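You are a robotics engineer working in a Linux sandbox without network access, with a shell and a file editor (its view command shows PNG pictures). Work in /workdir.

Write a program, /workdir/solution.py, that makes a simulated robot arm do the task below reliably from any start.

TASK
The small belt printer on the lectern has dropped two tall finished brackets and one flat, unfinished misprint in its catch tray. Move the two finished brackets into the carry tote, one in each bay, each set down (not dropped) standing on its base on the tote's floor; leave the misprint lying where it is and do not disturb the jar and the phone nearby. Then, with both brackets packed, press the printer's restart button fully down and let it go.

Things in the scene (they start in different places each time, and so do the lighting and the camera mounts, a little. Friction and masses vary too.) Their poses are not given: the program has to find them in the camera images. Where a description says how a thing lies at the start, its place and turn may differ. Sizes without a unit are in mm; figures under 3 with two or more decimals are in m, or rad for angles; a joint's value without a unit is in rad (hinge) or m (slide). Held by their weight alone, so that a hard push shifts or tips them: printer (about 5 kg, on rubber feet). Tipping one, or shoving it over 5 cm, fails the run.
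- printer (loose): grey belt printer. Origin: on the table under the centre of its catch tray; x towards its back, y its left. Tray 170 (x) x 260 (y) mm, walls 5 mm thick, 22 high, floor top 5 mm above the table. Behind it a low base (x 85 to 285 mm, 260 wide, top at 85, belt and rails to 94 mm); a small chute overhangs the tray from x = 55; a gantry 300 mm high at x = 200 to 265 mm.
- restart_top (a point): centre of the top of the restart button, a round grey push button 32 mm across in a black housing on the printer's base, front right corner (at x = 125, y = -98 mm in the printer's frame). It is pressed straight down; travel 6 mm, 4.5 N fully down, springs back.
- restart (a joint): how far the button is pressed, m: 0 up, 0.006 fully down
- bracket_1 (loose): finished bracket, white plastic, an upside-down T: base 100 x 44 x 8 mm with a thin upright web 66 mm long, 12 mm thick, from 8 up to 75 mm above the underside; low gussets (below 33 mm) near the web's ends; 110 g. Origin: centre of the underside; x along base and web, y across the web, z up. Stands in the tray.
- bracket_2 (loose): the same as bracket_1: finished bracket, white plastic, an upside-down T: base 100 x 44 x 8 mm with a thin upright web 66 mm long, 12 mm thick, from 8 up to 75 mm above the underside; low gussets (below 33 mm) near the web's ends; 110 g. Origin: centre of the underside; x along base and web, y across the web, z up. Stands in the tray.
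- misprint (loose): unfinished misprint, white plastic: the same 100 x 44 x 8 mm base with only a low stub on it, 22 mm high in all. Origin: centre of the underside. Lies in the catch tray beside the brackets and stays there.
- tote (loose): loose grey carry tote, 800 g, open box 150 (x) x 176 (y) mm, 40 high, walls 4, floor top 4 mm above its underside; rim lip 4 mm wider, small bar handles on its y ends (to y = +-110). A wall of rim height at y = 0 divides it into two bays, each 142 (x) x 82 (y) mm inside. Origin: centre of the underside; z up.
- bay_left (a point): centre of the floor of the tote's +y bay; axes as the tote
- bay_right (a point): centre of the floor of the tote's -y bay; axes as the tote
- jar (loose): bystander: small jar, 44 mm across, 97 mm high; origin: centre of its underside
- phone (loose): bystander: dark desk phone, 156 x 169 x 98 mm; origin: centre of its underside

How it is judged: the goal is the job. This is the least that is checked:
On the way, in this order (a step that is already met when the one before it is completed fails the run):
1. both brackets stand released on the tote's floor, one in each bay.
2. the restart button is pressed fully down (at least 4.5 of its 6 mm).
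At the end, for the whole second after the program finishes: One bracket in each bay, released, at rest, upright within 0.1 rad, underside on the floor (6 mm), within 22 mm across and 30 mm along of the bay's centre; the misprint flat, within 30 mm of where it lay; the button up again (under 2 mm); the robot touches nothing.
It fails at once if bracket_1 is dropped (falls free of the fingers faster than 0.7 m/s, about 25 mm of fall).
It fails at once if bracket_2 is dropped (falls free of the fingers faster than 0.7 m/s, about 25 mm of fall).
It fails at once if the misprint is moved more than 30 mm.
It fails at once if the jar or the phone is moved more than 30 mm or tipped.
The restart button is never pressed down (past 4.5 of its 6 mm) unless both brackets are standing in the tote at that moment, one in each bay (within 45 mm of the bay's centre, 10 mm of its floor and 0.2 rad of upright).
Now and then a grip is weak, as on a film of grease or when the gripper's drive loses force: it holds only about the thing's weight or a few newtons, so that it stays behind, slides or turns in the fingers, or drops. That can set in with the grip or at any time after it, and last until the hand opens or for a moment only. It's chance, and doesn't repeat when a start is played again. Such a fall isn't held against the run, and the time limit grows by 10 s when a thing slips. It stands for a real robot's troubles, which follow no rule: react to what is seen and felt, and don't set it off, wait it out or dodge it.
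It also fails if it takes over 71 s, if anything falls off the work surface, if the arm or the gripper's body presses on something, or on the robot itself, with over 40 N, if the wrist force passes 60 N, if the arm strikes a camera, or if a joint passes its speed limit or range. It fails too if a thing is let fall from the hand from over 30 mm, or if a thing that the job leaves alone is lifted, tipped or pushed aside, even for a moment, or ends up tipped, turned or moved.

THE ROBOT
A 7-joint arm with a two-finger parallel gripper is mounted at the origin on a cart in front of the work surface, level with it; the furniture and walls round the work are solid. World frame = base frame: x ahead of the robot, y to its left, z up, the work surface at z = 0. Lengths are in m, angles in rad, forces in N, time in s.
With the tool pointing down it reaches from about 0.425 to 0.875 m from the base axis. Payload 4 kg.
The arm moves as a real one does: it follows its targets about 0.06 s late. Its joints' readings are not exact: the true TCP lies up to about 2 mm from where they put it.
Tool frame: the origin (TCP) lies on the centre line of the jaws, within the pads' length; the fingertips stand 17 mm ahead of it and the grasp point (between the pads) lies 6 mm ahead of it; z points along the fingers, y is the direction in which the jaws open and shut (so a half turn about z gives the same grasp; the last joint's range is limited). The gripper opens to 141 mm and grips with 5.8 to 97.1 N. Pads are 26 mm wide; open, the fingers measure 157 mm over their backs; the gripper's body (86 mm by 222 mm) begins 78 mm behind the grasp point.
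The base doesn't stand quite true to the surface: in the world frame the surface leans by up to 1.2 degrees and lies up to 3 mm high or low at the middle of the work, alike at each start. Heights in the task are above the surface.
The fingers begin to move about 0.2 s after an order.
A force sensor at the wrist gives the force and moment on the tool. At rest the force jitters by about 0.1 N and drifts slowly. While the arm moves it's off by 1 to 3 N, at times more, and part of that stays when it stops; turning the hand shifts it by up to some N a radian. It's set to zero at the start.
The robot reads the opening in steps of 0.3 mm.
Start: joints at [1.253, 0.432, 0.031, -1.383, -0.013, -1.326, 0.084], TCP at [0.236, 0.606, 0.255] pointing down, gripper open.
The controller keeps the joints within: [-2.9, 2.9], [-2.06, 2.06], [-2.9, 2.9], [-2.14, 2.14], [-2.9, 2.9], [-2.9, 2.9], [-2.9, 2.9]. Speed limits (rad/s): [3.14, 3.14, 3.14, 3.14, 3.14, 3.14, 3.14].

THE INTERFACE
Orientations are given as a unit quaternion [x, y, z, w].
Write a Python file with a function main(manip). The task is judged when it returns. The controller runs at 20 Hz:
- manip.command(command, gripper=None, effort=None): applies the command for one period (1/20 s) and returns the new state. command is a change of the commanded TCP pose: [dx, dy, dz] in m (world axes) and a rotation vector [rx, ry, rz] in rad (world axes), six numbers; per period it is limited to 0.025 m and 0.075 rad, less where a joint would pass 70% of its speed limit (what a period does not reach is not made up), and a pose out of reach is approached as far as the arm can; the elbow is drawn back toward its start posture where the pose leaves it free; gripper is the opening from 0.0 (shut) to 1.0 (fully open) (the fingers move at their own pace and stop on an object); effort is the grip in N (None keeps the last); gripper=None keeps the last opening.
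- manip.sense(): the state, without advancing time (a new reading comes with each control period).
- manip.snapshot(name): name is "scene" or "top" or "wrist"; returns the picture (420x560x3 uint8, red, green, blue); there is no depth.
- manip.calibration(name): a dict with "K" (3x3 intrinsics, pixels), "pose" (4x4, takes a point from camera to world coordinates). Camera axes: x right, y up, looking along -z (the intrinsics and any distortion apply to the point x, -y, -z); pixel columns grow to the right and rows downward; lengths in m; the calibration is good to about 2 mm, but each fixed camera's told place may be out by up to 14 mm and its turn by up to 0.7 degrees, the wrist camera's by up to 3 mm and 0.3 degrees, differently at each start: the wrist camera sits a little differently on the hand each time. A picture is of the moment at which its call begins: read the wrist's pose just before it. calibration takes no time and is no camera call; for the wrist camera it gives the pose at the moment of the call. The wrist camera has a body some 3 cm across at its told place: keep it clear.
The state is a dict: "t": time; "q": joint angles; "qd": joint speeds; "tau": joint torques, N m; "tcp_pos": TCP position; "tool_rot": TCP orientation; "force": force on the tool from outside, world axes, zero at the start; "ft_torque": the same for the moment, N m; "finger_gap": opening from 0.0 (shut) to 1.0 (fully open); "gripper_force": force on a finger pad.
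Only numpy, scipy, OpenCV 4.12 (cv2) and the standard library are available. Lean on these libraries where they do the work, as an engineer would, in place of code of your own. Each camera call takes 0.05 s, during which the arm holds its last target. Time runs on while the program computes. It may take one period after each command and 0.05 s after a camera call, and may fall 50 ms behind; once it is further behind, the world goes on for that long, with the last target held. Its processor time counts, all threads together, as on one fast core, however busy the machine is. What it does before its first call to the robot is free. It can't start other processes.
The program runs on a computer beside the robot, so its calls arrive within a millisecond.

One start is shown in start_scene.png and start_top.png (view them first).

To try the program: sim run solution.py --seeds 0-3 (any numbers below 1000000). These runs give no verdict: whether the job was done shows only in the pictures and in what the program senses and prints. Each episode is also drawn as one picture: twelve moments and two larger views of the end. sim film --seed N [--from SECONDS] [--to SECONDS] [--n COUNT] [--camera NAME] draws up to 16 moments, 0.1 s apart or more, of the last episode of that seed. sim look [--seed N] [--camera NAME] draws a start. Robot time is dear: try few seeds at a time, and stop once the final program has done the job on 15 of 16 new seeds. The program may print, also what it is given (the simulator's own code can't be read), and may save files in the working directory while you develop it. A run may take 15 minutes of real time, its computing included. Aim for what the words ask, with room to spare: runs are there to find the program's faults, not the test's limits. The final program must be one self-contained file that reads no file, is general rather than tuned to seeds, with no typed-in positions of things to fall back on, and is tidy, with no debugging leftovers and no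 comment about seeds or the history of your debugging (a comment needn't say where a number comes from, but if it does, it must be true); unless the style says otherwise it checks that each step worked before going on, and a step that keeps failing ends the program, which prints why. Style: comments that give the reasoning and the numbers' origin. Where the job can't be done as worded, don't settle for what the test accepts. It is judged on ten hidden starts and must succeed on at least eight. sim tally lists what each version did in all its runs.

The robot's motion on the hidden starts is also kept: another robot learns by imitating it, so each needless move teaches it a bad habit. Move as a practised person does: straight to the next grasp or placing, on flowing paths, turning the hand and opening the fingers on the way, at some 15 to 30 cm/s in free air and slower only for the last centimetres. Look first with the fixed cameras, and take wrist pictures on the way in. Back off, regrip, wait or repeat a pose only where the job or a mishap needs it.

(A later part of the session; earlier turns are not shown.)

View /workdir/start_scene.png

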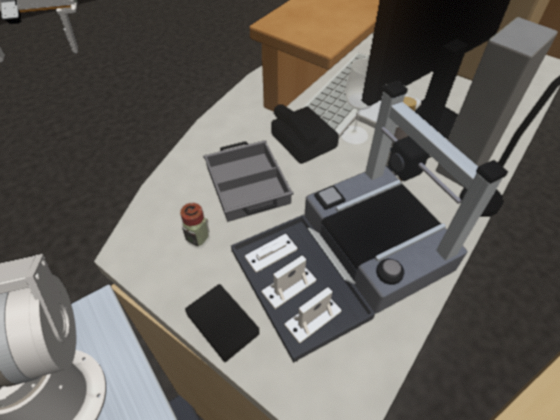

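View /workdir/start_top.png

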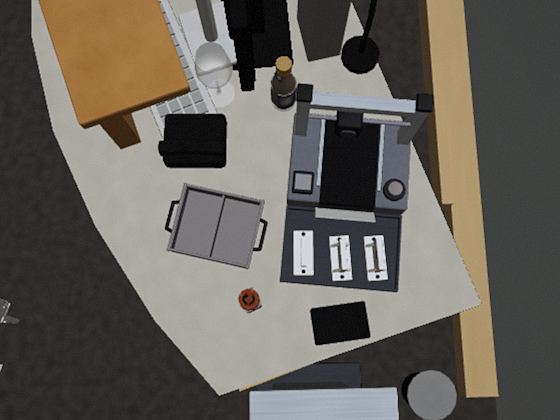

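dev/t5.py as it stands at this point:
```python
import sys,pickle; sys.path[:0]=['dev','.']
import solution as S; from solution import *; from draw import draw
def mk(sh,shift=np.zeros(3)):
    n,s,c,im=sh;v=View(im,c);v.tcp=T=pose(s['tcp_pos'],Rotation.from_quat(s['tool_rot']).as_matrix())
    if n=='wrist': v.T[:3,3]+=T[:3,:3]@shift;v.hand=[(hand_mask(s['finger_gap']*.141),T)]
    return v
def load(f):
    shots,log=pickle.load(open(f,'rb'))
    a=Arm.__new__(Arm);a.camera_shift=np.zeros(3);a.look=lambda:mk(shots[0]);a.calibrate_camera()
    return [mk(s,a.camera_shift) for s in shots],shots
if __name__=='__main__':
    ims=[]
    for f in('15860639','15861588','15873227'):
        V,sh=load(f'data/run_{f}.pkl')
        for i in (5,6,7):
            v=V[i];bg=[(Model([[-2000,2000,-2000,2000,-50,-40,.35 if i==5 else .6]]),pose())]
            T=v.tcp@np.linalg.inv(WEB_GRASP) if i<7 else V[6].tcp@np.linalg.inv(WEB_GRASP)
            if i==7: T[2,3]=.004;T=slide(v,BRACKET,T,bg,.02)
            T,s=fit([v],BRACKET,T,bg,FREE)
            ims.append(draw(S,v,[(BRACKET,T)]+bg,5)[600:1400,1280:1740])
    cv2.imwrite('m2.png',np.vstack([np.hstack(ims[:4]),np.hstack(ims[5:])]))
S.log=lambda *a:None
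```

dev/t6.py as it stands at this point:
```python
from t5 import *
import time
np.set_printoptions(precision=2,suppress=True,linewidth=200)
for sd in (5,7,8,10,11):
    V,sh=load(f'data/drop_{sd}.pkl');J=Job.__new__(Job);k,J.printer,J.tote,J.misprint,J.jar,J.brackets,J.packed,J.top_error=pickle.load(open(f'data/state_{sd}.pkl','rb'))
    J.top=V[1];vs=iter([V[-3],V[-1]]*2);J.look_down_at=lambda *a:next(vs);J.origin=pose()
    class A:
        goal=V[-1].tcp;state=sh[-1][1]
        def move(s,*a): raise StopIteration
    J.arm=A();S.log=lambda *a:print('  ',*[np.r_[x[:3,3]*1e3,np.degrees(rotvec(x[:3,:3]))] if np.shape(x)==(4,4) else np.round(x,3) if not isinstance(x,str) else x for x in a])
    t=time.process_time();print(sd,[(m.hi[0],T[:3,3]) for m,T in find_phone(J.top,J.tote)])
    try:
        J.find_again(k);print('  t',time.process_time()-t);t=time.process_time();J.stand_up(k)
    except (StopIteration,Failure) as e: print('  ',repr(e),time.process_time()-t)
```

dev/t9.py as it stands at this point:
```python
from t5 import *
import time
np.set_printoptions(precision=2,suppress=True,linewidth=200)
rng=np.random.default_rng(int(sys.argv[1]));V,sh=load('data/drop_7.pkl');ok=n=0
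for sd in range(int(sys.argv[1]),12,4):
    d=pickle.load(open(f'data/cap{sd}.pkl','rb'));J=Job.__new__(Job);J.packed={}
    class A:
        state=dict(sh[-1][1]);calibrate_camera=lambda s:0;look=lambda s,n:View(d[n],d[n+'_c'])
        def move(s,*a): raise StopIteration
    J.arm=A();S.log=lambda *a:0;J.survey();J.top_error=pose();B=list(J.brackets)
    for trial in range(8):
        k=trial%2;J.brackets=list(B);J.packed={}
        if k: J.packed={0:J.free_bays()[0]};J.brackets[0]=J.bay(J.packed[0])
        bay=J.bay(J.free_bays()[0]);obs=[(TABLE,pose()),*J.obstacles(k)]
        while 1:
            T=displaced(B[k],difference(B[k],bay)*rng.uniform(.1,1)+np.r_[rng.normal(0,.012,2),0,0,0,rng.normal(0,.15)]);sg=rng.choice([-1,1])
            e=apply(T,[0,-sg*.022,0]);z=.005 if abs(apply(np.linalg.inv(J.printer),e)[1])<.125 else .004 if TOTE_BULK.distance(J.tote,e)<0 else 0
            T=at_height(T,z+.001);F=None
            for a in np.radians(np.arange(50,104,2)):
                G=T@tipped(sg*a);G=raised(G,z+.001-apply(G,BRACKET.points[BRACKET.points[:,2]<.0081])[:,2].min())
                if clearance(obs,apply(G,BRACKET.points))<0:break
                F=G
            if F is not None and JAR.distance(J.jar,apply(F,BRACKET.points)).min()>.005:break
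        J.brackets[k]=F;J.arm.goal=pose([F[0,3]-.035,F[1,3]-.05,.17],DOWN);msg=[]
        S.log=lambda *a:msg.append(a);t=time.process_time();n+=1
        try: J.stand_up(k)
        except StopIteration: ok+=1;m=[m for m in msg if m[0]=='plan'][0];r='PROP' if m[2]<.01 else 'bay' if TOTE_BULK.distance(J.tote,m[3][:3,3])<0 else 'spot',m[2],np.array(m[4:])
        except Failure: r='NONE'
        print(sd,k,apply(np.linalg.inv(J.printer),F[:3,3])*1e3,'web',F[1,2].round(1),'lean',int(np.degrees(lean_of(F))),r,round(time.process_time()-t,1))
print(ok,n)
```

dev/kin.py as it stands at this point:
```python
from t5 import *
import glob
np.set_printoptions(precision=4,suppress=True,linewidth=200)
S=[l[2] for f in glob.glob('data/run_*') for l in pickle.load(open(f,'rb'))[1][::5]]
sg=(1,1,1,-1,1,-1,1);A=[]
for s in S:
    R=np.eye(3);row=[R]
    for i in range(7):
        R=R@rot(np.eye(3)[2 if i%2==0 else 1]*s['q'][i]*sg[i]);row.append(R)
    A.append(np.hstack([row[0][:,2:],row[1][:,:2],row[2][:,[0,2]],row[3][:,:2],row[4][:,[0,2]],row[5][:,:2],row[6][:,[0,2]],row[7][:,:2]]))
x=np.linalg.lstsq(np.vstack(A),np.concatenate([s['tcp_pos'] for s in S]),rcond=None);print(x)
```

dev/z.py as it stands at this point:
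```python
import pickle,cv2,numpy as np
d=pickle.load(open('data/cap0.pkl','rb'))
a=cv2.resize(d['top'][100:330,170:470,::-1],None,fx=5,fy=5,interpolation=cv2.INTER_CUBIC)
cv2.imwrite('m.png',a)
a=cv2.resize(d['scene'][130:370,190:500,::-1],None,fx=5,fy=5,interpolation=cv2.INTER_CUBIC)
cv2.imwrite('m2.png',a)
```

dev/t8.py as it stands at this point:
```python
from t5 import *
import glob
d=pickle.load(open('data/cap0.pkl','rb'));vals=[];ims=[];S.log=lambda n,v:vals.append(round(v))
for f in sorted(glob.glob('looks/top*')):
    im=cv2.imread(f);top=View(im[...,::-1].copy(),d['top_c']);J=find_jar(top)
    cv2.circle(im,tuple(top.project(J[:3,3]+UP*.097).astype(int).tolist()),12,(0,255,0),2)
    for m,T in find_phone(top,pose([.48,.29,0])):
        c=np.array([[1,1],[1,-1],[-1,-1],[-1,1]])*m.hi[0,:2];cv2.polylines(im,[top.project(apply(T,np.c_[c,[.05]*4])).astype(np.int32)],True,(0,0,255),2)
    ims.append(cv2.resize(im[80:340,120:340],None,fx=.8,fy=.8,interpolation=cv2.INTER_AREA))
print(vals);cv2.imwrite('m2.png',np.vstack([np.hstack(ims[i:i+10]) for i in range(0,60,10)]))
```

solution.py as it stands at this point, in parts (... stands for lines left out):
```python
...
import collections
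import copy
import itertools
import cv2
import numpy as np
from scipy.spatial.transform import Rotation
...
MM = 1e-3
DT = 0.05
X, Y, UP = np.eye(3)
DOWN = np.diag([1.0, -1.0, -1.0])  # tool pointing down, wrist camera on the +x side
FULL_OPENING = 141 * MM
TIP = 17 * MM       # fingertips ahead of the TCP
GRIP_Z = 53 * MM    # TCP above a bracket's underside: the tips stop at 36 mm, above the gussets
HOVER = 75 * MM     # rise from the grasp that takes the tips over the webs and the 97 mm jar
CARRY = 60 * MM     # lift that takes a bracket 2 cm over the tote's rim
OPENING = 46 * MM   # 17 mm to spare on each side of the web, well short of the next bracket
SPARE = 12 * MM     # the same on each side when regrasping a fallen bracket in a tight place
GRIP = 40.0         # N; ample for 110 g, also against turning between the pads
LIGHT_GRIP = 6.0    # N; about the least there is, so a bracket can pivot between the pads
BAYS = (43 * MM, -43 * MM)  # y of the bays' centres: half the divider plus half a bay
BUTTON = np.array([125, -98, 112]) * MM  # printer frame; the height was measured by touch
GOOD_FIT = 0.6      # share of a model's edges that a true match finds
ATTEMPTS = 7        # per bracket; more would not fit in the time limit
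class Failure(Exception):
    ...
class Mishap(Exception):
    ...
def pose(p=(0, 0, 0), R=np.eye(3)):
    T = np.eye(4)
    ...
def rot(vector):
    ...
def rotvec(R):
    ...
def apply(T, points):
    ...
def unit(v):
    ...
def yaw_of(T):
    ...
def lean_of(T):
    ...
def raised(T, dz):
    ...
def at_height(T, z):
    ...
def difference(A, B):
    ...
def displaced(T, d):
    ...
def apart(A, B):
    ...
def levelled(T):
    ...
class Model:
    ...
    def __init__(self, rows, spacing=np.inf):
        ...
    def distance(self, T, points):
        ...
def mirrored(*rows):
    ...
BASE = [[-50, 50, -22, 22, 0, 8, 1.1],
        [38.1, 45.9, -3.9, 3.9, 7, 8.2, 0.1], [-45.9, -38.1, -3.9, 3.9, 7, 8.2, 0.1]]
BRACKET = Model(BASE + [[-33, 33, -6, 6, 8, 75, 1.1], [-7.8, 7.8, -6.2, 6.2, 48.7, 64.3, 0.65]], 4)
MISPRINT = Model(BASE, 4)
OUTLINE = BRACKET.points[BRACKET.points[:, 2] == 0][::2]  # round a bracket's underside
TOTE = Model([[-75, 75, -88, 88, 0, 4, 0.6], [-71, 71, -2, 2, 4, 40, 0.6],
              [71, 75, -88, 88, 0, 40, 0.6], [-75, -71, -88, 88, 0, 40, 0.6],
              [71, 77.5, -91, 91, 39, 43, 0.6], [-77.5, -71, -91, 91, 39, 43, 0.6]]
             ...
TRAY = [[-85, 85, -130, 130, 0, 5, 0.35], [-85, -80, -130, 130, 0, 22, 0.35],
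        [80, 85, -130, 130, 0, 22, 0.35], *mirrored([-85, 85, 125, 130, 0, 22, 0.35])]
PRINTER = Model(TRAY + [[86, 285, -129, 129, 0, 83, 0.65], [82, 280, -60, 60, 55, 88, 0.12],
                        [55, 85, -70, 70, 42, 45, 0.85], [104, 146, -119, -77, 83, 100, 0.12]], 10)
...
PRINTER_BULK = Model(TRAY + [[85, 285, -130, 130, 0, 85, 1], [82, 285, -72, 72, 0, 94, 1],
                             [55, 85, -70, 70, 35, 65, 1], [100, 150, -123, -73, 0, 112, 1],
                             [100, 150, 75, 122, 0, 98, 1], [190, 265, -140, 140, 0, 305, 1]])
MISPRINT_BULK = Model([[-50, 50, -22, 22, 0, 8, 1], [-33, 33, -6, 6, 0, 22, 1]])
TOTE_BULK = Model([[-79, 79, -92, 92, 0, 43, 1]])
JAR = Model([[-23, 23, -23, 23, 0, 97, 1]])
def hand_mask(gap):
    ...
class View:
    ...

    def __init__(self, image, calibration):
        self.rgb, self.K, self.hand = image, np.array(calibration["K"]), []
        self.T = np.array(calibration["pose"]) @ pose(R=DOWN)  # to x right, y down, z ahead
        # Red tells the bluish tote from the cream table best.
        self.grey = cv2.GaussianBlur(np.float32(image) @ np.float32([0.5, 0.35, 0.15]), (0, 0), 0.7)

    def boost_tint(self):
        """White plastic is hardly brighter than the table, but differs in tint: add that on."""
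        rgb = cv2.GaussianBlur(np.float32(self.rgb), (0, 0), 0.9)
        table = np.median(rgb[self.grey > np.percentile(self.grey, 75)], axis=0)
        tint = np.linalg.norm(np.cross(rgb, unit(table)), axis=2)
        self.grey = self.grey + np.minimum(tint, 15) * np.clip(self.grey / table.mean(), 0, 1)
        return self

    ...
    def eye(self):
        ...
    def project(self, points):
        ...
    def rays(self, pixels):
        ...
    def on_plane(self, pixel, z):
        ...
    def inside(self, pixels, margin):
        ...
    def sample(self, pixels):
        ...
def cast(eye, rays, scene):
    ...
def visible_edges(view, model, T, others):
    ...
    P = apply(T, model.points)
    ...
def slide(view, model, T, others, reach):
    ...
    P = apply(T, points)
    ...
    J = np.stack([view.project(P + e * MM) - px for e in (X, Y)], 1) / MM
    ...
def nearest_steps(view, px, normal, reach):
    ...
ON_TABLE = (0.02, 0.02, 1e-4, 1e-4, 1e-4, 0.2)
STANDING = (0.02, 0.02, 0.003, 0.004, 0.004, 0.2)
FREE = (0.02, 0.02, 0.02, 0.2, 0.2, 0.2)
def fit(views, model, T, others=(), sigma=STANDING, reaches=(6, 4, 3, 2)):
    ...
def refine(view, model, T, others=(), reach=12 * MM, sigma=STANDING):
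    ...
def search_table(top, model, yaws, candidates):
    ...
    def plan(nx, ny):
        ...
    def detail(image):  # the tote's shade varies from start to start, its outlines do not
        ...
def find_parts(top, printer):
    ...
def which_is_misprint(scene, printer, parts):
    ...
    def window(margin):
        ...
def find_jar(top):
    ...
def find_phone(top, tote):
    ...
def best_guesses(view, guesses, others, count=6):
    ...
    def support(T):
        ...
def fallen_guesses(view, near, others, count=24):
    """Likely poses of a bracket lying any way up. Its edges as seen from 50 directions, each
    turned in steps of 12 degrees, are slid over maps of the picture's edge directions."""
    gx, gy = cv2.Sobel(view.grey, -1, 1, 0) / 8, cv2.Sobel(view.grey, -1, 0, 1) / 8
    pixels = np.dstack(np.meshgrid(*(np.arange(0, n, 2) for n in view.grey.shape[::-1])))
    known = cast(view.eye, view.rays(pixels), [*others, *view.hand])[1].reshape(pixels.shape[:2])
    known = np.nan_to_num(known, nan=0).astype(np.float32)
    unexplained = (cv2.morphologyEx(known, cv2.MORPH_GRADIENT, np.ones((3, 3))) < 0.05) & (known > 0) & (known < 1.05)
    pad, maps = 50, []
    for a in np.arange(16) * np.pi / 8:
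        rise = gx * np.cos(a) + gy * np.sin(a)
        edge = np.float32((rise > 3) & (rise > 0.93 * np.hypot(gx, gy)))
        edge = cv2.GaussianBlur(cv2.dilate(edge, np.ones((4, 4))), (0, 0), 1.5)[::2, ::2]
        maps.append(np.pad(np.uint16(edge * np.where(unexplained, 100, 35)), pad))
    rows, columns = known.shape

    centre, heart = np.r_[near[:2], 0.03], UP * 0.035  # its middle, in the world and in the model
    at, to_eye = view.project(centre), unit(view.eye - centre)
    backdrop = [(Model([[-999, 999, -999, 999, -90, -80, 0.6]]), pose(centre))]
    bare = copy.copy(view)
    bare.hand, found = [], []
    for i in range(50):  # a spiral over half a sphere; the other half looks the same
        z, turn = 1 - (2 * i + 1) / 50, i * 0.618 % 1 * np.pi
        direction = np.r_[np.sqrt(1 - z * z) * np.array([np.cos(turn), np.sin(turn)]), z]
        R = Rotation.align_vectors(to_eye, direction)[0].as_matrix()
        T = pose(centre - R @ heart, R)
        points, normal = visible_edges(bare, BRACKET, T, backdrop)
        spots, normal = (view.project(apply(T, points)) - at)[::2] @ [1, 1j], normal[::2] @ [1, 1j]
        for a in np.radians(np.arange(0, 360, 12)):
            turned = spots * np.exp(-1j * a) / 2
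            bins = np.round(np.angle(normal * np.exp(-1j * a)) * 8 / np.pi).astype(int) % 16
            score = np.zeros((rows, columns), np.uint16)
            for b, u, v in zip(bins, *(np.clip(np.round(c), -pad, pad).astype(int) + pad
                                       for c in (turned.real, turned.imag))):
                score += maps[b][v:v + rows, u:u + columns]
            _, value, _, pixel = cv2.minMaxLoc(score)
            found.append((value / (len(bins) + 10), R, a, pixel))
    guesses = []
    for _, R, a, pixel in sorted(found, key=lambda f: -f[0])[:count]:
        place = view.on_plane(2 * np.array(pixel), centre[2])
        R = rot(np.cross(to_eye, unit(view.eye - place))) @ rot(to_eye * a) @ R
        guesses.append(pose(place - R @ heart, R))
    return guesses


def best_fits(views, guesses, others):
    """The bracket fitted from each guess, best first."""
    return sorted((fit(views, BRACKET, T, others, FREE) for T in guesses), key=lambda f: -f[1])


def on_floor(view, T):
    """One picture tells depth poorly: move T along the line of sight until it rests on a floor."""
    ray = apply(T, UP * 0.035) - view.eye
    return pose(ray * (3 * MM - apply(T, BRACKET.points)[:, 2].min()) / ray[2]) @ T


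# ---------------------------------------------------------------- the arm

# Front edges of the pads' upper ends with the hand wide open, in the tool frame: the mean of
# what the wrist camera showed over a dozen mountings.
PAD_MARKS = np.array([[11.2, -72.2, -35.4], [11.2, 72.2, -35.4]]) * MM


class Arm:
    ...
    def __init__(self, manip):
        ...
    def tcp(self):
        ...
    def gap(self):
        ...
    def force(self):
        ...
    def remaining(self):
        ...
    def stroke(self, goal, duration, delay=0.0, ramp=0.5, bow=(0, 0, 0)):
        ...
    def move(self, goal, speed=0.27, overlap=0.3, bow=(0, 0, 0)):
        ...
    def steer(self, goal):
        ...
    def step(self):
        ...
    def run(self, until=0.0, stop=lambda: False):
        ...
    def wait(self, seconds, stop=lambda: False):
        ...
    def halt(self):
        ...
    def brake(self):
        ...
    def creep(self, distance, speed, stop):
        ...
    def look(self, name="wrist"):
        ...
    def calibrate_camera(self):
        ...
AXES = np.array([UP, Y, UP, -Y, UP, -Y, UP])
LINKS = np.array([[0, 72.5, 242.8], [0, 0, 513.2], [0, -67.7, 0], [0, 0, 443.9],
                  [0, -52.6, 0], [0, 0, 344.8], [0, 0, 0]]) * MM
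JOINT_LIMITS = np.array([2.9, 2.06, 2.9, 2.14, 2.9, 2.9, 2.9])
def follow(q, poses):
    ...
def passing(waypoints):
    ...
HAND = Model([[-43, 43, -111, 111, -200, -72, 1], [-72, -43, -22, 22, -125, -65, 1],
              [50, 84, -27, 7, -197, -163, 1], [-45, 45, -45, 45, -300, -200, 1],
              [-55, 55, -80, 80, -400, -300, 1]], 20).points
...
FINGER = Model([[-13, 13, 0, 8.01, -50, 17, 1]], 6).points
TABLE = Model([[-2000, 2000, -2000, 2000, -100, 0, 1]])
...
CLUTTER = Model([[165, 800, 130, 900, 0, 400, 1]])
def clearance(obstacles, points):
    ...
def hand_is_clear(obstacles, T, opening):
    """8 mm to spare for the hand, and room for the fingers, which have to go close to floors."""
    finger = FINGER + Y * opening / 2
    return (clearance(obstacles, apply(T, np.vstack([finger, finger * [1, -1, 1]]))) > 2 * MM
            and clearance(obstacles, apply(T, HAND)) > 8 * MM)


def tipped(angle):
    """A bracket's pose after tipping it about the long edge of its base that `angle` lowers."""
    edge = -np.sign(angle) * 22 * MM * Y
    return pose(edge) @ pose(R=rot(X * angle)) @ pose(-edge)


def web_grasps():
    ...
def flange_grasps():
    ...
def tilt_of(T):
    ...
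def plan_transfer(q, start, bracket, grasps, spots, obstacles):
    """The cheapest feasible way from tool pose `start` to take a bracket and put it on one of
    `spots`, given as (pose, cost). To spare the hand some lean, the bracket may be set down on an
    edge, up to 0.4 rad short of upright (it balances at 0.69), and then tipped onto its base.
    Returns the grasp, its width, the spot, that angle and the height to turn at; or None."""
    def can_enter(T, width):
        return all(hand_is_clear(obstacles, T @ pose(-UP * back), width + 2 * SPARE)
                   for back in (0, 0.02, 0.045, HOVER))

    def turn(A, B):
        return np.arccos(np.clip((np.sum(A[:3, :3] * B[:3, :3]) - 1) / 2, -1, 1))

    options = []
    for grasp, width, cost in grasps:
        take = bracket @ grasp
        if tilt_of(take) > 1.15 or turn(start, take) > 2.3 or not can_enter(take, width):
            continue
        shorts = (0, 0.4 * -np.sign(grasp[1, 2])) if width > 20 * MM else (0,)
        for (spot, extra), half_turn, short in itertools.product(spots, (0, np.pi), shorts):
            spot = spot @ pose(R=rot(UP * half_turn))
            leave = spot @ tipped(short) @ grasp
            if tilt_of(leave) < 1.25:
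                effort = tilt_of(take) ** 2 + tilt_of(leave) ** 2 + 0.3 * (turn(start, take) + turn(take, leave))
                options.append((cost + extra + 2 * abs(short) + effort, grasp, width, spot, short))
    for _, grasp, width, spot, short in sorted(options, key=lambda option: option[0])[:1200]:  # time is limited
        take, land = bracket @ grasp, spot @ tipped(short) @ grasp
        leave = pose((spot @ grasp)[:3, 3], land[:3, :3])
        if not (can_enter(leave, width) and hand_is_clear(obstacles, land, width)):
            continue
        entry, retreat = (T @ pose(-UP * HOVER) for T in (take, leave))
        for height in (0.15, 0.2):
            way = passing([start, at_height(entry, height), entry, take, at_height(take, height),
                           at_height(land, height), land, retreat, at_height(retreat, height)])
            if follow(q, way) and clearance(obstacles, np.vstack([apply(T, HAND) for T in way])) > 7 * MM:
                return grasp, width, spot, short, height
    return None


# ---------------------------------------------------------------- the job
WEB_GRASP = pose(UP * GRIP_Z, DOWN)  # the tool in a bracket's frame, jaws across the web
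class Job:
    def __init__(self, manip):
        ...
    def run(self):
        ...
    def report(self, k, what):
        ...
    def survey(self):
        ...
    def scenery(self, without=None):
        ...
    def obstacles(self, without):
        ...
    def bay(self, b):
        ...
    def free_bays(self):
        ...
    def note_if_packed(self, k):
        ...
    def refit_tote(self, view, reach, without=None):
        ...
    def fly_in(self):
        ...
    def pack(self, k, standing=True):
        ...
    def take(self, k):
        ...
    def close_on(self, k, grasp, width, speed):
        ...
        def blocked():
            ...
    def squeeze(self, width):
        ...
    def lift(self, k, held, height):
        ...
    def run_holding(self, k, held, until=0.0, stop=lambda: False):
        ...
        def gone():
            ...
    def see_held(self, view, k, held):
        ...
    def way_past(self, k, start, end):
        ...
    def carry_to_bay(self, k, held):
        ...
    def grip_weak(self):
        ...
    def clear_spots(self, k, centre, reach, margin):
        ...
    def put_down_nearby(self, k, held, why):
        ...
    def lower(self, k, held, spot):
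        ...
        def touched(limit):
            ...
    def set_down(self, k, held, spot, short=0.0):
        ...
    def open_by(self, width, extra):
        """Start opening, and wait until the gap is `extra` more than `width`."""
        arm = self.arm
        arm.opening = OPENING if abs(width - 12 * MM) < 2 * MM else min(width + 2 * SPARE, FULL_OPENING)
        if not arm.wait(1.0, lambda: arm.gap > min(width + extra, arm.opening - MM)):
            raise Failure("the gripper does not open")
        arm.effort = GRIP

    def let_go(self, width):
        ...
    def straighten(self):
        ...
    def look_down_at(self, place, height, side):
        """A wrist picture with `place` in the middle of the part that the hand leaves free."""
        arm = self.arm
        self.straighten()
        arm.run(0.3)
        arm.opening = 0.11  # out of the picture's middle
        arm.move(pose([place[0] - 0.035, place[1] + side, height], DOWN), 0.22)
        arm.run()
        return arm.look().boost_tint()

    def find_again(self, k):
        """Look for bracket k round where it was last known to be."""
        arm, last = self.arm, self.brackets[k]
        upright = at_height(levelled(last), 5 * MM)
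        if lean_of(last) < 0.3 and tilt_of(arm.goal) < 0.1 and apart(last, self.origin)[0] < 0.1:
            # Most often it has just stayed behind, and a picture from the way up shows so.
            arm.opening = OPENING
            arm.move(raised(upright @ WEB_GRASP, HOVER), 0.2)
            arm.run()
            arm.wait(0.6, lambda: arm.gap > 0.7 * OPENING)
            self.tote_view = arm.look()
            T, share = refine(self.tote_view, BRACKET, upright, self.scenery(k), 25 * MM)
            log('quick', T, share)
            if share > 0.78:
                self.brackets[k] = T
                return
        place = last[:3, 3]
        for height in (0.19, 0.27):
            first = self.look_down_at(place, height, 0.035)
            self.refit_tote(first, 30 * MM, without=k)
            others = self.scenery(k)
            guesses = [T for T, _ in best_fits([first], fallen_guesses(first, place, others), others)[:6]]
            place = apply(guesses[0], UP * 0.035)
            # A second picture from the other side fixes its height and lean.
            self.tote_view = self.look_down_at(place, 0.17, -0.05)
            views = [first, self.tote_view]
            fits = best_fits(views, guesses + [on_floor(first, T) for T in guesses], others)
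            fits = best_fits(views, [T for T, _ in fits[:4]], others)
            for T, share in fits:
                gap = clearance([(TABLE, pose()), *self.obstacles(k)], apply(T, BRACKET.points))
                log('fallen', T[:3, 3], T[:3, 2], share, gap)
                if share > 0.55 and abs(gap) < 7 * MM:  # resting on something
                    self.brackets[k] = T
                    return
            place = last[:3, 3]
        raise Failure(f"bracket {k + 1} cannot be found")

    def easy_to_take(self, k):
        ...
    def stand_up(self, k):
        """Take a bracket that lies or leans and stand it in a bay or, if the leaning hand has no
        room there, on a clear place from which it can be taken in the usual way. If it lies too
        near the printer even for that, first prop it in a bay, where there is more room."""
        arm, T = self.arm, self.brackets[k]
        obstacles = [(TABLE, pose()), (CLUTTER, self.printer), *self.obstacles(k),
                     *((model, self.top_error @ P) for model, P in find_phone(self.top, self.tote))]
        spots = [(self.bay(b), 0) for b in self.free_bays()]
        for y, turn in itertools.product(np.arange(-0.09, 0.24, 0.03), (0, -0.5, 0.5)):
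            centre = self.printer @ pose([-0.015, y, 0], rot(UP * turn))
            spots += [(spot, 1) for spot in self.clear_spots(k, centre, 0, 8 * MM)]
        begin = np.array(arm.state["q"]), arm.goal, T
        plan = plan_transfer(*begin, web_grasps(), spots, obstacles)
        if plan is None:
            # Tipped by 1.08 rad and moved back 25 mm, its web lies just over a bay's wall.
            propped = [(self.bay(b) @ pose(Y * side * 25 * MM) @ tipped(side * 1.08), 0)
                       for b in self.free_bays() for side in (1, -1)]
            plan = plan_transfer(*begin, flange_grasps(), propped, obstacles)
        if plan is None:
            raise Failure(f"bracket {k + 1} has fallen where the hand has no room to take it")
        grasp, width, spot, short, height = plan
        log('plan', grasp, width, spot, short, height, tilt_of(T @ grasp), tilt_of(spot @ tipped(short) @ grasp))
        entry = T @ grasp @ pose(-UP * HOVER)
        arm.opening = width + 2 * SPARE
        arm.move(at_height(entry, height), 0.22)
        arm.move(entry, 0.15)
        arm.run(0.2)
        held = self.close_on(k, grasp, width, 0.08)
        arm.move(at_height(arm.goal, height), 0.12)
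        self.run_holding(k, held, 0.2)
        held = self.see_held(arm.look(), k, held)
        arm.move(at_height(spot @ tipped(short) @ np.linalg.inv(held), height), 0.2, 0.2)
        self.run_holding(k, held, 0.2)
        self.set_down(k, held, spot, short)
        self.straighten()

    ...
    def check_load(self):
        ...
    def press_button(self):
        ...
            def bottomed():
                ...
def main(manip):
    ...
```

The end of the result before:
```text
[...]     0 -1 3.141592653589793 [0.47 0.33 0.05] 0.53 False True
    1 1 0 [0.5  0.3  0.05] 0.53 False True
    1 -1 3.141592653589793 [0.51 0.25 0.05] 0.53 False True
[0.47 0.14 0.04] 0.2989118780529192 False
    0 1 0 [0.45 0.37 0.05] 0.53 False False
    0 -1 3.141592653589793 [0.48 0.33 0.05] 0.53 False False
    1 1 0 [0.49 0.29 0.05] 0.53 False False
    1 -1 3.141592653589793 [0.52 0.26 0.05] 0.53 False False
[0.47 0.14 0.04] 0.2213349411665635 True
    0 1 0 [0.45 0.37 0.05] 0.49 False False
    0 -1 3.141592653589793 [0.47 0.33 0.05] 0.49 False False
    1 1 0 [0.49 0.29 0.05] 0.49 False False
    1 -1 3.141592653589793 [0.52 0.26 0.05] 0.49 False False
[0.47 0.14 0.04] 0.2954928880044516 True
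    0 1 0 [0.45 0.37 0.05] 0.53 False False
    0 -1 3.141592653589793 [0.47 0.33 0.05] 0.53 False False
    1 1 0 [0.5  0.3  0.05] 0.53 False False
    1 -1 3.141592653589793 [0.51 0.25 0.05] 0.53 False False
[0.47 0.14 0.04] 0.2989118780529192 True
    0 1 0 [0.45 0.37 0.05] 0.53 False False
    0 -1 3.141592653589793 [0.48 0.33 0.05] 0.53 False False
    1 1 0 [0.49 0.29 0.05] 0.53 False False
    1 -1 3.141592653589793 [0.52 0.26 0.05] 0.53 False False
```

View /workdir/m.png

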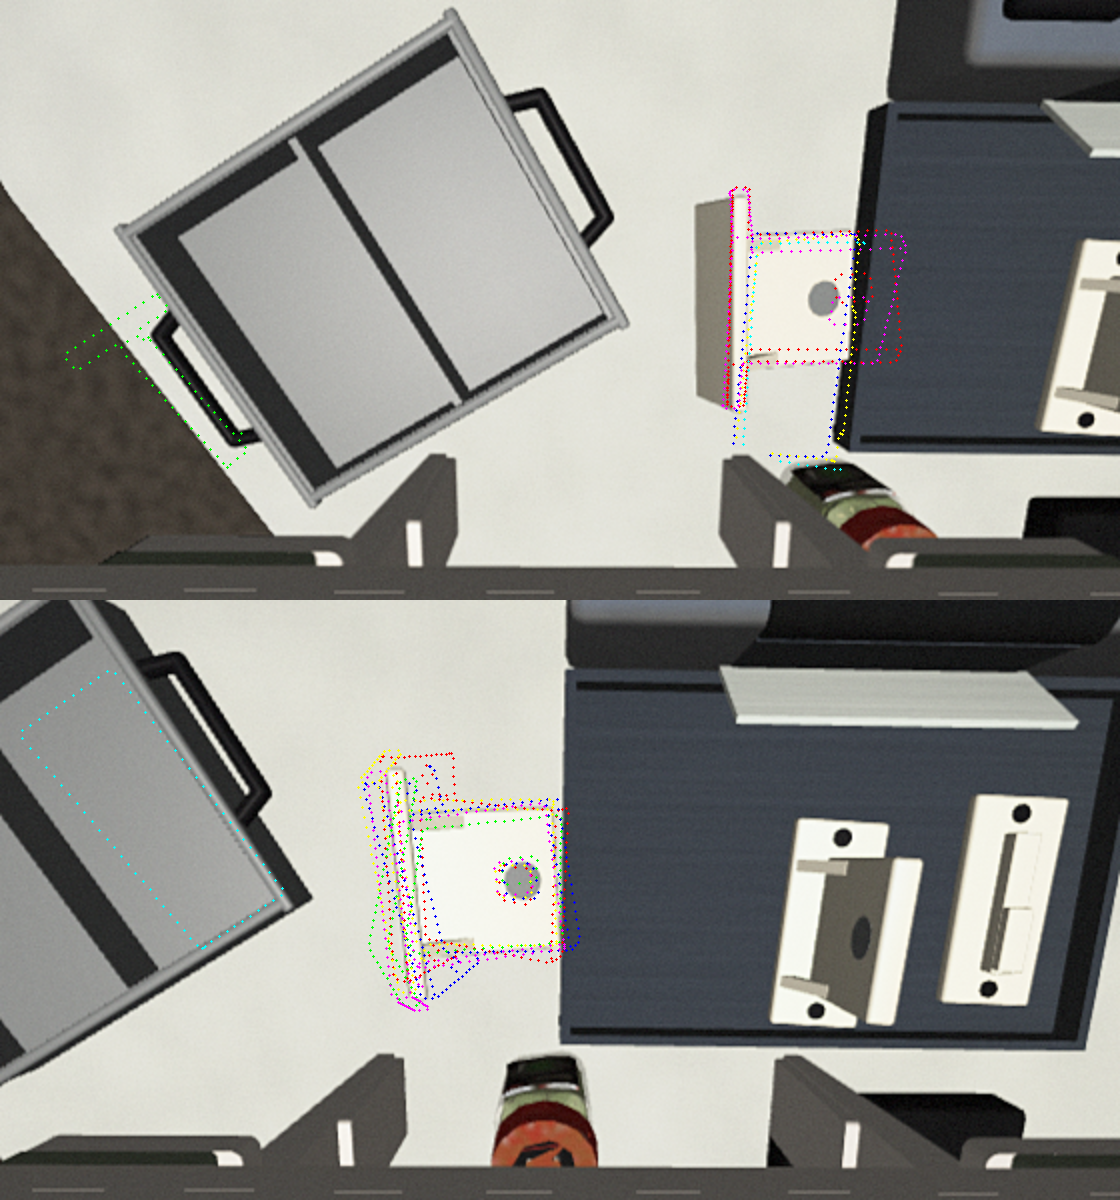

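```bash
cd /workdir; python3 - <<'E'
s=open('solution.py').read()
def R(a,b):
    global s
    assert s.count(a)==1,(a,s.count(a)); s=s.replace(a,b)
def between(a,b,new):
    global s
    i=s.index(a);j=s.index(b,i);s=s[:i]+new+s[j:]
between("    def boost_tint","    @property\n    def eye","")
R(".boost_tint()","")
between("def on_floor","# ---------------------------------------------------------------- the arm",'''def resting_like(view, T):
    """One picture tells depth and lean poorly. These are the poses that show in the same place
    and direction as T and rest on a floor: upright, propped on a wall, or flat on a side."""
    ray = apply(T, HEART) - view.eye
    for lean in np.radians([0, 55, -55, 67, -67, 79, -79, 91, -91, 103, -103]):
        R = rot(UP * yaw_of(T)) @ rot(X * lean)
        P = pose(view.eye + ray - R @ HEART, R)
        yield pose(ray * (3 * MM - apply(P, BRACKET.points)[:, 2].min()) / ray[2]) @ P


''')
R("OUTLINE = ","HEART = UP * 35 * MM  # about the middle of a bracket\nOUTLINE = ")
R("centre, heart = np.r_[near[:2], 0.03], UP * 0.035  # its middle, in the world and in the model","centre = np.r_[near[:2], 0.03]")
s=s.replace("R @ heart","R @ HEART")
between("            guesses = [T for T, _ in best_fits([first]","            for T, share in fits:","""            guesses = [T for T, _ in best_fits([first], fallen_guesses(first, place, others), others)[:4]]
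            # A second picture from the other side fixes its height and lean.
            self.tote_view = self.look_down_at(apply(guesses[0], HEART), 0.17, -0.05)
            views = [first, self.tote_view]
            guesses += [slide(first, BRACKET, P, others, 15 * MM) for T in guesses[:2] for P in resting_like(first, T)]
            fits = best_fits(views, [T for T, _ in best_fits(views, guesses, others)[:4]], others)
""")
R("            place = last[:3, 3]\n        raise","        raise")
R('''def tipped(angle):''','''def release_opening(width):
    """How far to open on letting go. A pinched flange leaves little room beside the bay's wall."""
    return width + 10 * MM if width < 10 * MM else max(OPENING, min(width + 2 * SPARE, FULL_OPENING))


def tipped(angle):''')
R("arm.opening = OPENING if abs(width - 12 * MM) < 2 * MM else min(width + 2 * SPARE, FULL_OPENING)","arm.opening = release_opening(width)")
R("""    def can_enter(T, width):
        return all(hand_is_clear(obstacles, T @ pose(-UP * back), width + 2 * SPARE)
                   for back in (0, 0.02, 0.045, HOVER))
""","""    def can_enter(T, opening):
        return all(hand_is_clear(obstacles, T @ pose(-UP * back), opening) for back in (0, 0.02, 0.045, HOVER))

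    def within_reach(T):  # the elbow's limit keeps the wrist 0.48 m or more from the shoulder
        wrist = T[:3, 3] - T[:3, 2] * LINKS[5, 2]
        return tilt_of(T) < 1.25 and np.linalg.norm(wrist - UP * LINKS[0, 2]) > 0.485
""")
R("if tilt_of(take) > 1.15 or turn(start, take) > 2.3 or not can_enter(take, width):","if not (within_reach(take) and turn(start, take) < 2.3 and can_enter(take, width + 2 * SPARE)):")
R("if tilt_of(leave) < 1.25:","if within_reach(leave):")
R("can_enter(leave, width) and","can_enter(leave, release_opening(width)) and")
R("    for _, grasp, width, spot, short in sorted(options, key=lambda option: option[0])[:1200]:  # time is limited","    tries = 0\n    for _, grasp, width, spot, short in sorted(options, key=lambda option: option[0])[:2500]:")
R("""                return grasp, width, spot, short, height
""","""                return grasp, width, spot, short, height
        tries += 1
        if tries == 15:  # the clock runs while this computes
            break
""")
R("Tipped by 1.08 rad and moved back 25 mm","Tipped by 1.02 rad and moved back 17 mm")
R("pose(Y * side * 25 * MM) @ tipped(side * 1.08)","pose(Y * side * 17 * MM) @ tipped(side * 1.02)")
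open('solution.py','w').write(s)
E
for i in 0 1 2 3; do OMP_NUM_THREADS=1 python3 dev/t9.py $i > dev/o$i.txt 2>&1 & done; wait; cat dev/o?.txt | grep -v "'bay'"; sed -i 's/for sd in (5,7,8,10,11)/for sd in (5,10,11)/' dev/t6.py;  OMP_NUM_THREADS=1 python3 dev/t6.py
```

```text
0 1 [-8.19  9.6  27.87] web 0.9 lean 84 NONE 0.2
0 1 [-15.53  20.    29.18] web -0.9 lean 102 NONE 0.2
0 1 [  1.59 -47.89  28.26] web -1.0 lean 92 NONE 0.7
0 1 [-7.55  3.92 27.94] web 1.0 lean 86 NONE 0.3
4 1 [ -9.61 -40.57  27.79] web 1.0 lean 82 NONE 0.6
8 1 [-14.73  51.12  27.98] web 1.0 lean 88 NONE 0.1
8 1 [-9.4  85.01 29.18] web -0.9 lean 102 NONE 0.1
8 1 [-4.56 29.01 29.18] web -1.0 lean 102 NONE 0.1
8 1 [-7.72 85.19 29.18] web -1.0 lean 102 NONE 0.2
15 24
1 1 [-15.36  53.06  27.88] web -1.0 lean 84 NONE 0.9
1 1 [-20.37  56.44  27.88] web -1.0 lean 84 NONE 0.1
1 1 [-20.1  198.72  22.88] web -1.0 lean 84 ('PROP', 0.008, array([0.  , 0.15, 0.1 , 0.55])) 0.2
5 1 [-17.29  43.75  29.18] web -1.0 lean 102 NONE 0.1
5 1 [ 1.32 23.61 29.18] web -1.0 lean 102 NONE 0.1
5 1 [-26.14  84.49  28.  ] web 1.0 lean 90 NONE 0.2
9 0 [ 13.81 112.58  27.98] web 1.0 lean 88 NONE 0.1
9 1 [123.24 250.45  25.39] web 0.9 lean 68 NONE 0.1
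9 0 [ 3.51 13.63 29.18] web -0.9 lean 102 NONE 0.1
9 1 [ -4.91 -13.33  28.71] web 0.9 lean 96 NONE 0.1
9 0 [ 56.21 163.05  19.65] web 0.8 lean 58 ('spot', 0.066, array([0.  , 0.15, 0.49, 0.52])) 0.3
9 1 [-10.24 -53.98  27.98] web -1.0 lean 88 NONE 1.0
9 0 [-23.35  26.1   29.18] web -1.0 lean 102 NONE 0.1
9 1 [-14.41 -59.86  27.98] web -1.0 lean 88 NONE 0.8
12 24
2 1 [-18.87 189.47  22.88] web -1.0 lean 84 ('PROP', 0.008, array([0.  , 0.15, 0.1 , 0.55])) 0.2
2 1 [-12.43   1.76  28.  ] web -1.0 lean 90 NONE 0.9
2 1 [-22.41  -0.28  28.71] web -1.0 lean 96 NONE 0.2
6 0 [ 1.43 97.68 29.18] web -1.0 lean 102 ('PROP', 0.008, array([0.  , 0.15, 0.21, 0.55])) 0.2
6 1 [-11.45  17.16  29.18] web -0.9 lean 102 NONE 0.1
6 1 [-13.73  56.08  29.18] web -1.0 lean 102 NONE 0.1
6 1 [ -6.23 103.73  29.18] web -1.0 lean 102 NONE 0.1
10 1 [-25.57  88.43  28.  ] web 1.0 lean 90 NONE 0.6
18 24
3 0 [ 48.49 283.21  24.77] web -0.9 lean 64 ('spot', 0.066, array([0.4 , 0.15, 0.07, 0.65])) 0.3
3 1 [-15.84  77.51  27.98] web -0.9 lean 88 NONE 0.1
3 0 [ 44.54 271.14  24.05] web 0.9 lean 59 NONE 0.3
3 1 [ 5.47 97.62 27.98] web 1.0 lean 88 NONE 0.2
3 0 [ 55.86 264.    24.77] web 0.9 lean 64 NONE 0.2
3 1 [-17.06   5.45  27.98] web -1.0 lean 88 NONE 1.3
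3 0 [ 74.53 345.22  24.05] web 0.8 lean 59 NONE 0.2
3 1 [ 39.25 153.15  19.65] web 0.8 lean 58 NONE 0.2
7 1 [-27.26  59.55  27.99] web -0.9 lean 88 NONE 0.1
11 1 [-14.38 -38.2   29.18] web -0.9 lean 102 NONE 0.5
11 1 [-29.21 -47.36  27.99] web -1.0 lean 88 NONE 1.0
11 1 [-25.43 -58.78  27.99] web -1.0 lean 88 NONE 0.9
13 24
5 [(array([0.06, 0.07, 0.1 ]), array([0.66, 0.28, 0.  ]))]
   tote [477.38 288.66   2.92   0.12  -0.02  -8.01] 0.851
   fallen [0.53 0.14 0.03] [-0.01 -0.99  0.11] 0.915 0.001
  t 3.332694451
   plan [ 0. 27.  4. 90.  0.  0.] 0.008 [484.28 337.69  25.75  58.34  -4.08  -7.3 ] 0 0.15 0.11 0.551
   StopIteration() 0.18452966899999979
10 [(array([0.07, 0.06, 0.1 ]), array([0.68, 0.28, 0.  ]))]
   tote [467.24 283.34   0.76   0.09  -0.02  20.9 ] 0.918
   fallen [0.5  0.12 0.02] [ 0.16 -0.98  0.08] 0.795 -0.002
  t 2.905762043
   plan [ 0. 27.  4. 90.  0.  0.] 0.008 [480.26 249.25  23.44  57.77  10.65  19.05] 0 0.15 0.098 0.551
   StopIteration() 0.17997936800000058
11 [(array([0.06, 0.07, 0.1 ]), array([0.67, 0.27, 0.  ]))]
   tote [473.62 270.17   0.6    0.02   0.02 -10.61] 0.947
   fallen [0.45 0.23 0.01] [-0.01 -0.01  1.  ] 0.928 0.002
  t 2.658401400999999
   plan [  0.   0.  53. 180.   0.   0.] 0.012 [481.54 312.44   4.62   0.     0.   -10.61] 0 0.15 0.011 0.0
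   StopIteration() 1.4616383639999988
```

```bash
cd /workdir; python3 - <<'E'
s=open('dev/t9.py').read()
s=s.replace("except Failure: r='NONE'","""except Failure:
            names=['table','clut','printer','tote','mis','jar','other'];O=[(TABLE,pose()),(CLUTTER,J.printer),*J.obstacles(k)]
            def why(H,w):
                f=FINGER+Y*w/2;a=[m.distance(T,apply(H,np.vstack([f,f*[1,-1,1]]))).min()-.002 for m,T in O];b=[m.distance(T,apply(H,HAND)).min()-.008 for m,T in O]
                return ','.join(['F'+names[i]+'%d'%(x*1e3) for i,x in enumerate(a) if x<0]+['H'+names[i]+'%d'%(x*1e3) for i,x in enumerate(b) if x<0]) or 'ok'
            g=[g for g,w,c in flange_grasps() if tilt_of(F@g)<1 and c==0 and (F@g)[0,0]>0][0]
            Ls=[J.bay(J.free_bays()[0])@pose(Y*sd_*.017)@tipped(sd_*1.02)@pose(R=rot(UP*h))@g for sd_ in(1,-1) for h in(0,np.pi)]
            r='NONE',why(F@g,.032),[(why(L,.018),int(L[0,0]>0),int(1e3*np.linalg.norm(L[:3,3]-L[:3,2]*.3448-UP*.2428))) for L in Ls if tilt_of(L)<1]""")
open('dev/t9.py','w').write(s)
E
for i in 0 1 2 3; do OMP_NUM_THREADS=1 python3 dev/t9.py $i > dev/o$i.txt 2>&1 & done; wait; cat dev/o?.txt | grep NONE
```

```text
0 1 [-8.19  9.6  27.87] web 0.9 lean 84 ('NONE', 'ok', [('ok', 0, 692), ('ok', 1, 485)]) 0.2
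0 1 [-15.53  20.    29.18] web -0.9 lean 102 ('NONE', 'ok', [('ok', 1, 692), ('ok', 0, 485)]) 0.2
0 1 [  1.59 -47.89  28.26] web -1.0 lean 92 ('NONE', 'ok', [('ok', 1, 692), ('ok', 0, 485)]) 0.7
0 1 [-7.55  3.92 27.94] web 1.0 lean 86 ('NONE', 'ok', [('ok', 0, 692), ('ok', 1, 485)]) 0.3
4 1 [ -9.61 -40.57  27.79] web 1.0 lean 82 ('NONE', 'ok', [('ok', 0, 565), ('Hjar-3', 1, 462)]) 1.0
8 1 [-14.73  51.12  27.98] web 1.0 lean 88 ('NONE', 'ok', [('ok', 0, 605), ('Hclut-34,Hprinter-9', 1, 621)]) 0.2
8 1 [-9.4  85.01 29.18] web -0.9 lean 102 ('NONE', 'ok', [('ok', 1, 605), ('Hclut-34,Hprinter-9', 0, 621)]) 0.1
8 1 [-4.56 29.01 29.18] web -1.0 lean 102 ('NONE', 'ok', [('ok', 1, 605), ('Hclut-34,Hprinter-9', 0, 621)]) 0.2
8 1 [-7.72 85.19 29.18] web -1.0 lean 102 ('NONE', 'ok', [('ok', 1, 605), ('Hclut-34,Hprinter-9', 0, 621)]) 0.2
1 1 [-15.36  53.06  27.88] web -1.0 lean 84 ('NONE', 'ok', [('ok', 1, 678), ('ok', 0, 545)]) 1.1
1 1 [-20.37  56.44  27.88] web -1.0 lean 84 ('NONE', 'ok', [('ok', 1, 678), ('ok', 0, 545)]) 0.2
5 1 [-17.29  43.75  29.18] web -1.0 lean 102 ('NONE', 'ok', [('ok', 1, 671), ('Hjar-5', 0, 456)]) 0.2
5 1 [ 1.32 23.61 29.18] web -1.0 lean 102 ('NONE', 'ok', [('ok', 1, 671), ('Hjar-5', 0, 456)]) 0.2
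5 1 [-26.14  84.49  28.  ] web 1.0 lean 90 ('NONE', 'ok', [('ok', 0, 671), ('Hjar-5', 1, 456)]) 0.2
9 0 [ 13.81 112.58  27.98] web 1.0 lean 88 ('NONE', 'ok', [('Hclut-50', 0, 739), ('Hclut-57,Hprinter0', 1, 586)]) 0.2
9 1 [123.24 250.45  25.39] web 0.9 lean 68 ('NONE', 'Ftote-3,Hclut-49,Hprinter-16', [('Hclut-48', 0, 690), ('Hclut-51,Hprinter-29', 1, 584)]) 0.1
9 0 [ 3.51 13.63 29.18] web -0.9 lean 102 ('NONE', 'ok', [('Hclut-63', 1, 739), ('Hclut-47,Hprinter0', 0, 586)]) 0.2
9 1 [ -4.91 -13.33  28.71] web 0.9 lean 96 ('NONE', 'ok', [('Hclut-48', 0, 690), ('Hclut-51,Hprinter-29', 1, 584)]) 0.1
9 1 [-10.24 -53.98  27.98] web -1.0 lean 88 ('NONE', 'ok', [('Hclut-61', 1, 690), ('Hclut-44,Hprinter-29', 0, 584)]) 1.1
9 0 [-23.35  26.1   29.18] web -1.0 lean 102 ('NONE', 'ok', [('Hclut-63', 1, 739), ('Hclut-47,Hprinter0', 0, 586)]) 0.1
9 1 [-14.41 -59.86  27.98] web -1.0 lean 88 ('NONE', 'ok', [('Hclut-61', 1, 690), ('Hclut-44,Hprinter-29', 0, 584)]) 0.8
2 1 [-12.43   1.76  28.  ] web -1.0 lean 90 ('NONE', 'ok', [('ok', 1, 715), ('ok', 0, 460)]) 0.7
2 1 [-22.41  -0.28  28.71] web -1.0 lean 96 ('NONE', 'ok', [('ok', 1, 715), ('ok', 0, 460)]) 0.1
6 1 [-11.45  17.16  29.18] web -0.9 lean 102 ('NONE', 'ok', [('ok', 1, 548), ('ok', 0, 511)]) 0.2
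6 1 [-13.73  56.08  29.18] web -1.0 lean 102 ('NONE', 'ok', [('ok', 1, 548), ('ok', 0, 511)]) 0.1
6 1 [ -6.23 103.73  29.18] web -1.0 lean 102 ('NONE', 'ok', [('ok', 1, 548), ('ok', 0, 511)]) 0.1
10 1 [-25.57  88.43  28.  ] web 1.0 lean 90 ('NONE', 'ok', [('ok', 0, 603), ('ok', 1, 563)]) 0.9
3 1 [-15.84  77.51  27.98] web -0.9 lean 88 ('NONE', 'ok', [('Hclut-67', 1, 700), ('Hjar-18', 0, 421)]) 0.1
3 0 [ 44.54 271.14  24.05] web 0.9 lean 59 ('NONE', 'Hjar-19', [('Hclut-98', 0, 774), ('ok', 1, 468)]) 0.4
3 1 [ 5.47 97.62 27.98] web 1.0 lean 88 ('NONE', 'ok', [('Hclut-67', 0, 700), ('Hjar-18', 1, 421)]) 0.2
3 0 [ 55.86 264.    24.77] web 0.9 lean 64 ('NONE', 'Hjar-21', [('Hclut-98', 0, 774), ('ok', 1, 468)]) 0.3
3 1 [-17.06   5.45  27.98] web -1.0 lean 88 ('NONE', 'ok', [('Hclut-67', 1, 700), ('Hjar-18', 0, 421)]) 1.1
3 0 [ 74.53 345.22  24.05] web 0.8 lean 59 ('NONE', 'Ftote0,Hjar-2', [('Hclut-98', 0, 774), ('ok', 1, 468)]) 0.2
3 1 [ 39.25 153.15  19.65] web 0.8 lean 58 ('NONE', 'Fprinter-3,Hprinter-21', [('Hclut-67', 0, 700), ('Hjar-18', 1, 421)]) 0.2
7 1 [-27.26  59.55  27.99] web -0.9 lean 88 ('NONE', 'ok', [('ok', 1, 681), ('ok', 0, 495)]) 0.1
11 1 [-14.38 -38.2   29.18] web -0.9 lean 102 ('NONE', 'ok', [('ok', 1, 648), ('Hjar-23', 0, 426)]) 0.3
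11 1 [-29.21 -47.36  27.99] web -1.0 lean 88 ('NONE', 'ok', [('ok', 1, 648), ('Hjar-23', 0, 426)]) 0.7
11 1 [-25.43 -58.78  27.99] web -1.0 lean 88 ('NONE', 'ok', [('ok', 1, 648), ('Hjar-23', 0, 426)]) 0.6
```

```bash
cd /workdir; python3 - <<'E'
s=open('dev/t9.py').read()
s=s.replace("for sd in range(int","_f=follow;S.follow=lambda q,w:_f(q,passing([V[-1].tcp,w[0]])+w)\nfor sd in range(int")
open('dev/t9.py','w').write(s)
E
for i in 0 1 2 3; do OMP_NUM_THREADS=1 python3 dev/t9.py $i > dev/o$i.txt 2>&1 & done; wait; cat dev/o?.txt | grep "NONE\| 24$"; cat dev/o?.txt | grep -c PROP
```

```text
8 1 [-14.73  51.12  27.98] web 1.0 lean 88 ('NONE', 'ok', [('ok', 0, 605), ('Hclut-34,Hprinter-9', 1, 621)]) 0.2
23 24
9 0 [ 13.81 112.58  27.98] web 1.0 lean 88 ('NONE', 'ok', [('Hclut-50', 0, 739), ('Hclut-57,Hprinter0', 1, 586)]) 0.2
9 1 [123.24 250.45  25.39] web 0.9 lean 68 ('NONE', 'Ftote-3,Hclut-49,Hprinter-16', [('Hclut-48', 0, 690), ('Hclut-51,Hprinter-29', 1, 584)]) 0.2
9 0 [ 3.51 13.63 29.18] web -0.9 lean 102 ('NONE', 'ok', [('Hclut-63', 1, 739), ('Hclut-47,Hprinter0', 0, 586)]) 0.2
9 1 [ -4.91 -13.33  28.71] web 0.9 lean 96 ('NONE', 'ok', [('Hclut-48', 0, 690), ('Hclut-51,Hprinter-29', 1, 584)]) 0.1
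9 0 [-23.35  26.1   29.18] web -1.0 lean 102 ('NONE', 'ok', [('Hclut-63', 1, 739), ('Hclut-47,Hprinter0', 0, 586)]) 0.1
19 24
6 1 [-13.73  56.08  29.18] web -1.0 lean 102 ('NONE', 'ok', [('ok', 1, 548), ('ok', 0, 511)]) 0.1
6 1 [ -6.23 103.73  29.18] web -1.0 lean 102 ('NONE', 'ok', [('ok', 1, 548), ('ok', 0, 511)]) 0.1
22 24
3 1 [-15.84  77.51  27.98] web -0.9 lean 88 ('NONE', 'ok', [('Hclut-67', 1, 700), ('Hjar-18', 0, 421)]) 0.1
3 0 [ 44.54 271.14  24.05] web 0.9 lean 59 ('NONE', 'Hjar-19', [('Hclut-98', 0, 774), ('ok', 1, 468)]) 0.3
3 1 [ 5.47 97.62 27.98] web 1.0 lean 88 ('NONE', 'ok', [('Hclut-67', 0, 700), ('Hjar-18', 1, 421)]) 0.2
3 0 [ 55.86 264.    24.77] web 0.9 lean 64 ('NONE', 'Hjar-21', [('Hclut-98', 0, 774), ('ok', 1, 468)]) 0.2
3 0 [ 74.53 345.22  24.05] web 0.8 lean 59 ('NONE', 'Ftote0,Hjar-2', [('Hclut-98', 0, 774), ('ok', 1, 468)]) 0.2
3 1 [ 39.25 153.15  19.65] web 0.8 lean 58 ('NONE', 'Fprinter-3,Hprinter-21', [('Hclut-67', 0, 700), ('Hjar-18', 1, 421)]) 0.2
18 24
16
```

```bash
cd /workdir; cat > dev/t12.py <<'E'
from t5 import *
import glob
print(sorted(round(min(l[2]['q'][3] for l in pickle.load(open(f,'rb'))[1]),3) for f in glob.glob('data/run_*') if pickle.load(open(f,'rb'))[1]))
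d=pickle.load(open('data/cap0.pkl','rb'));r=[];b=[]
for f in sorted(glob.glob('looks/top*')):
    top=View(cv2.imread(f)[...,::-1].copy(),d['top_c'])
    P,_=search_table(top,PRINTER,np.radians(np.arange(-45,46,6)),2);T,_=search_table(top,TOTE,np.radians(np.arange(-90,90,7.5)),4)
    r.append((round(min(np.hypot(*p[:2,3]) for p in find_parts(top,P)),3),f[10:12]));b.append((round(min(np.hypot(*apply(T,[0,y,0])[:2]) for y in BAYS),3),f[10:12]))
print(*sorted(r)[:12]);print(*sorted(b)[:8])
shots,log=pickle.load(open('data/run_15863627.pkl','rb'))
for l in log[75:100:2]: print(np.round(l[2]['tcp_pos'],4),np.round(l[2]['q'],3),np.round(l[2]['tool_rot'],3))
E
python3 dev/t12.py | sed 's/np.float64//g'
```

```text
[(-2.109), (-2.101), (-2.066), (-2.015), (-2.014), (-1.992), (-1.992), (-1.987), (-1.985), (-1.96), (-1.959), (-1.944), (-1.939), (-1.914)]
((0.409), '64') ((0.42), '42') ((0.43), '38') ((0.432), '48') ((0.433), '68') ((0.44), '21') ((0.44), '57') ((0.44), '74') ((0.441), '24') ((0.441), '54') ((0.445), '33') ((0.445), '52')
((0.457), '44') ((0.462), '70') ((0.466), '29') ((0.471), '67') ((0.473), '58') ((0.473), '64') ((0.478), '43') ((0.482), '68')
[0.4347 0.0652 0.0569] [ 0.615  0.392 -0.43  -2.051  0.235 -0.747  0.046] [ 1.    -0.003 -0.001  0.001]
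[0.4347 0.0652 0.057 ] [ 0.615  0.392 -0.43  -2.051  0.235 -0.747  0.046] [ 1.    -0.003 -0.001  0.001]
[0.4347 0.0652 0.057 ] [ 0.615  0.392 -0.43  -2.051  0.235 -0.747  0.046] [ 1.    -0.003 -0.001  0.001]
[0.4347 0.0652 0.057 ] [ 0.615  0.392 -0.43  -2.051  0.235 -0.747  0.046] [ 1.    -0.003 -0.001  0.001]
[0.4332 0.0658 0.0574] [ 0.617  0.391 -0.43  -2.051  0.233 -0.752  0.049] [ 1.    -0.003 -0.003  0.001]
[0.4306 0.0658 0.0634] [ 0.623  0.38  -0.435 -2.048  0.226 -0.771  0.056] [ 1.    -0.003 -0.006  0.001]
[0.4322 0.0655 0.0756] [ 0.633  0.361 -0.445 -2.037  0.212 -0.796  0.068] [ 1.    -0.003 -0.004  0.001]
[0.4333 0.0656 0.0909] [ 0.645  0.337 -0.456 -2.023  0.197 -0.829  0.082] [ 1.    -0.003 -0.002  0.001]
[0.4334 0.0656 0.1072] [ 0.657  0.311 -0.466 -2.007  0.18  -0.867  0.098] [ 1.    -0.003 -0.002  0.001]
[0.4335 0.0657 0.1236] [ 0.669  0.287 -0.475 -1.99   0.164 -0.906  0.114] [ 1.    -0.003 -0.002  0.001]
[0.4335 0.0657 0.1397] [ 0.679  0.264 -0.482 -1.973  0.149 -0.944  0.129] [ 1.    -0.003 -0.002  0.001]
[0.4336 0.0657 0.1544] [ 0.686  0.243 -0.486 -1.956  0.135 -0.978  0.142] [ 1.    -0.003 -0.002  0.001]
[0.433  0.0658 0.1657] [ 0.691  0.228 -0.487 -1.942  0.124 -1.007  0.155] [ 1.    -0.004 -0.003  0.001]
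```

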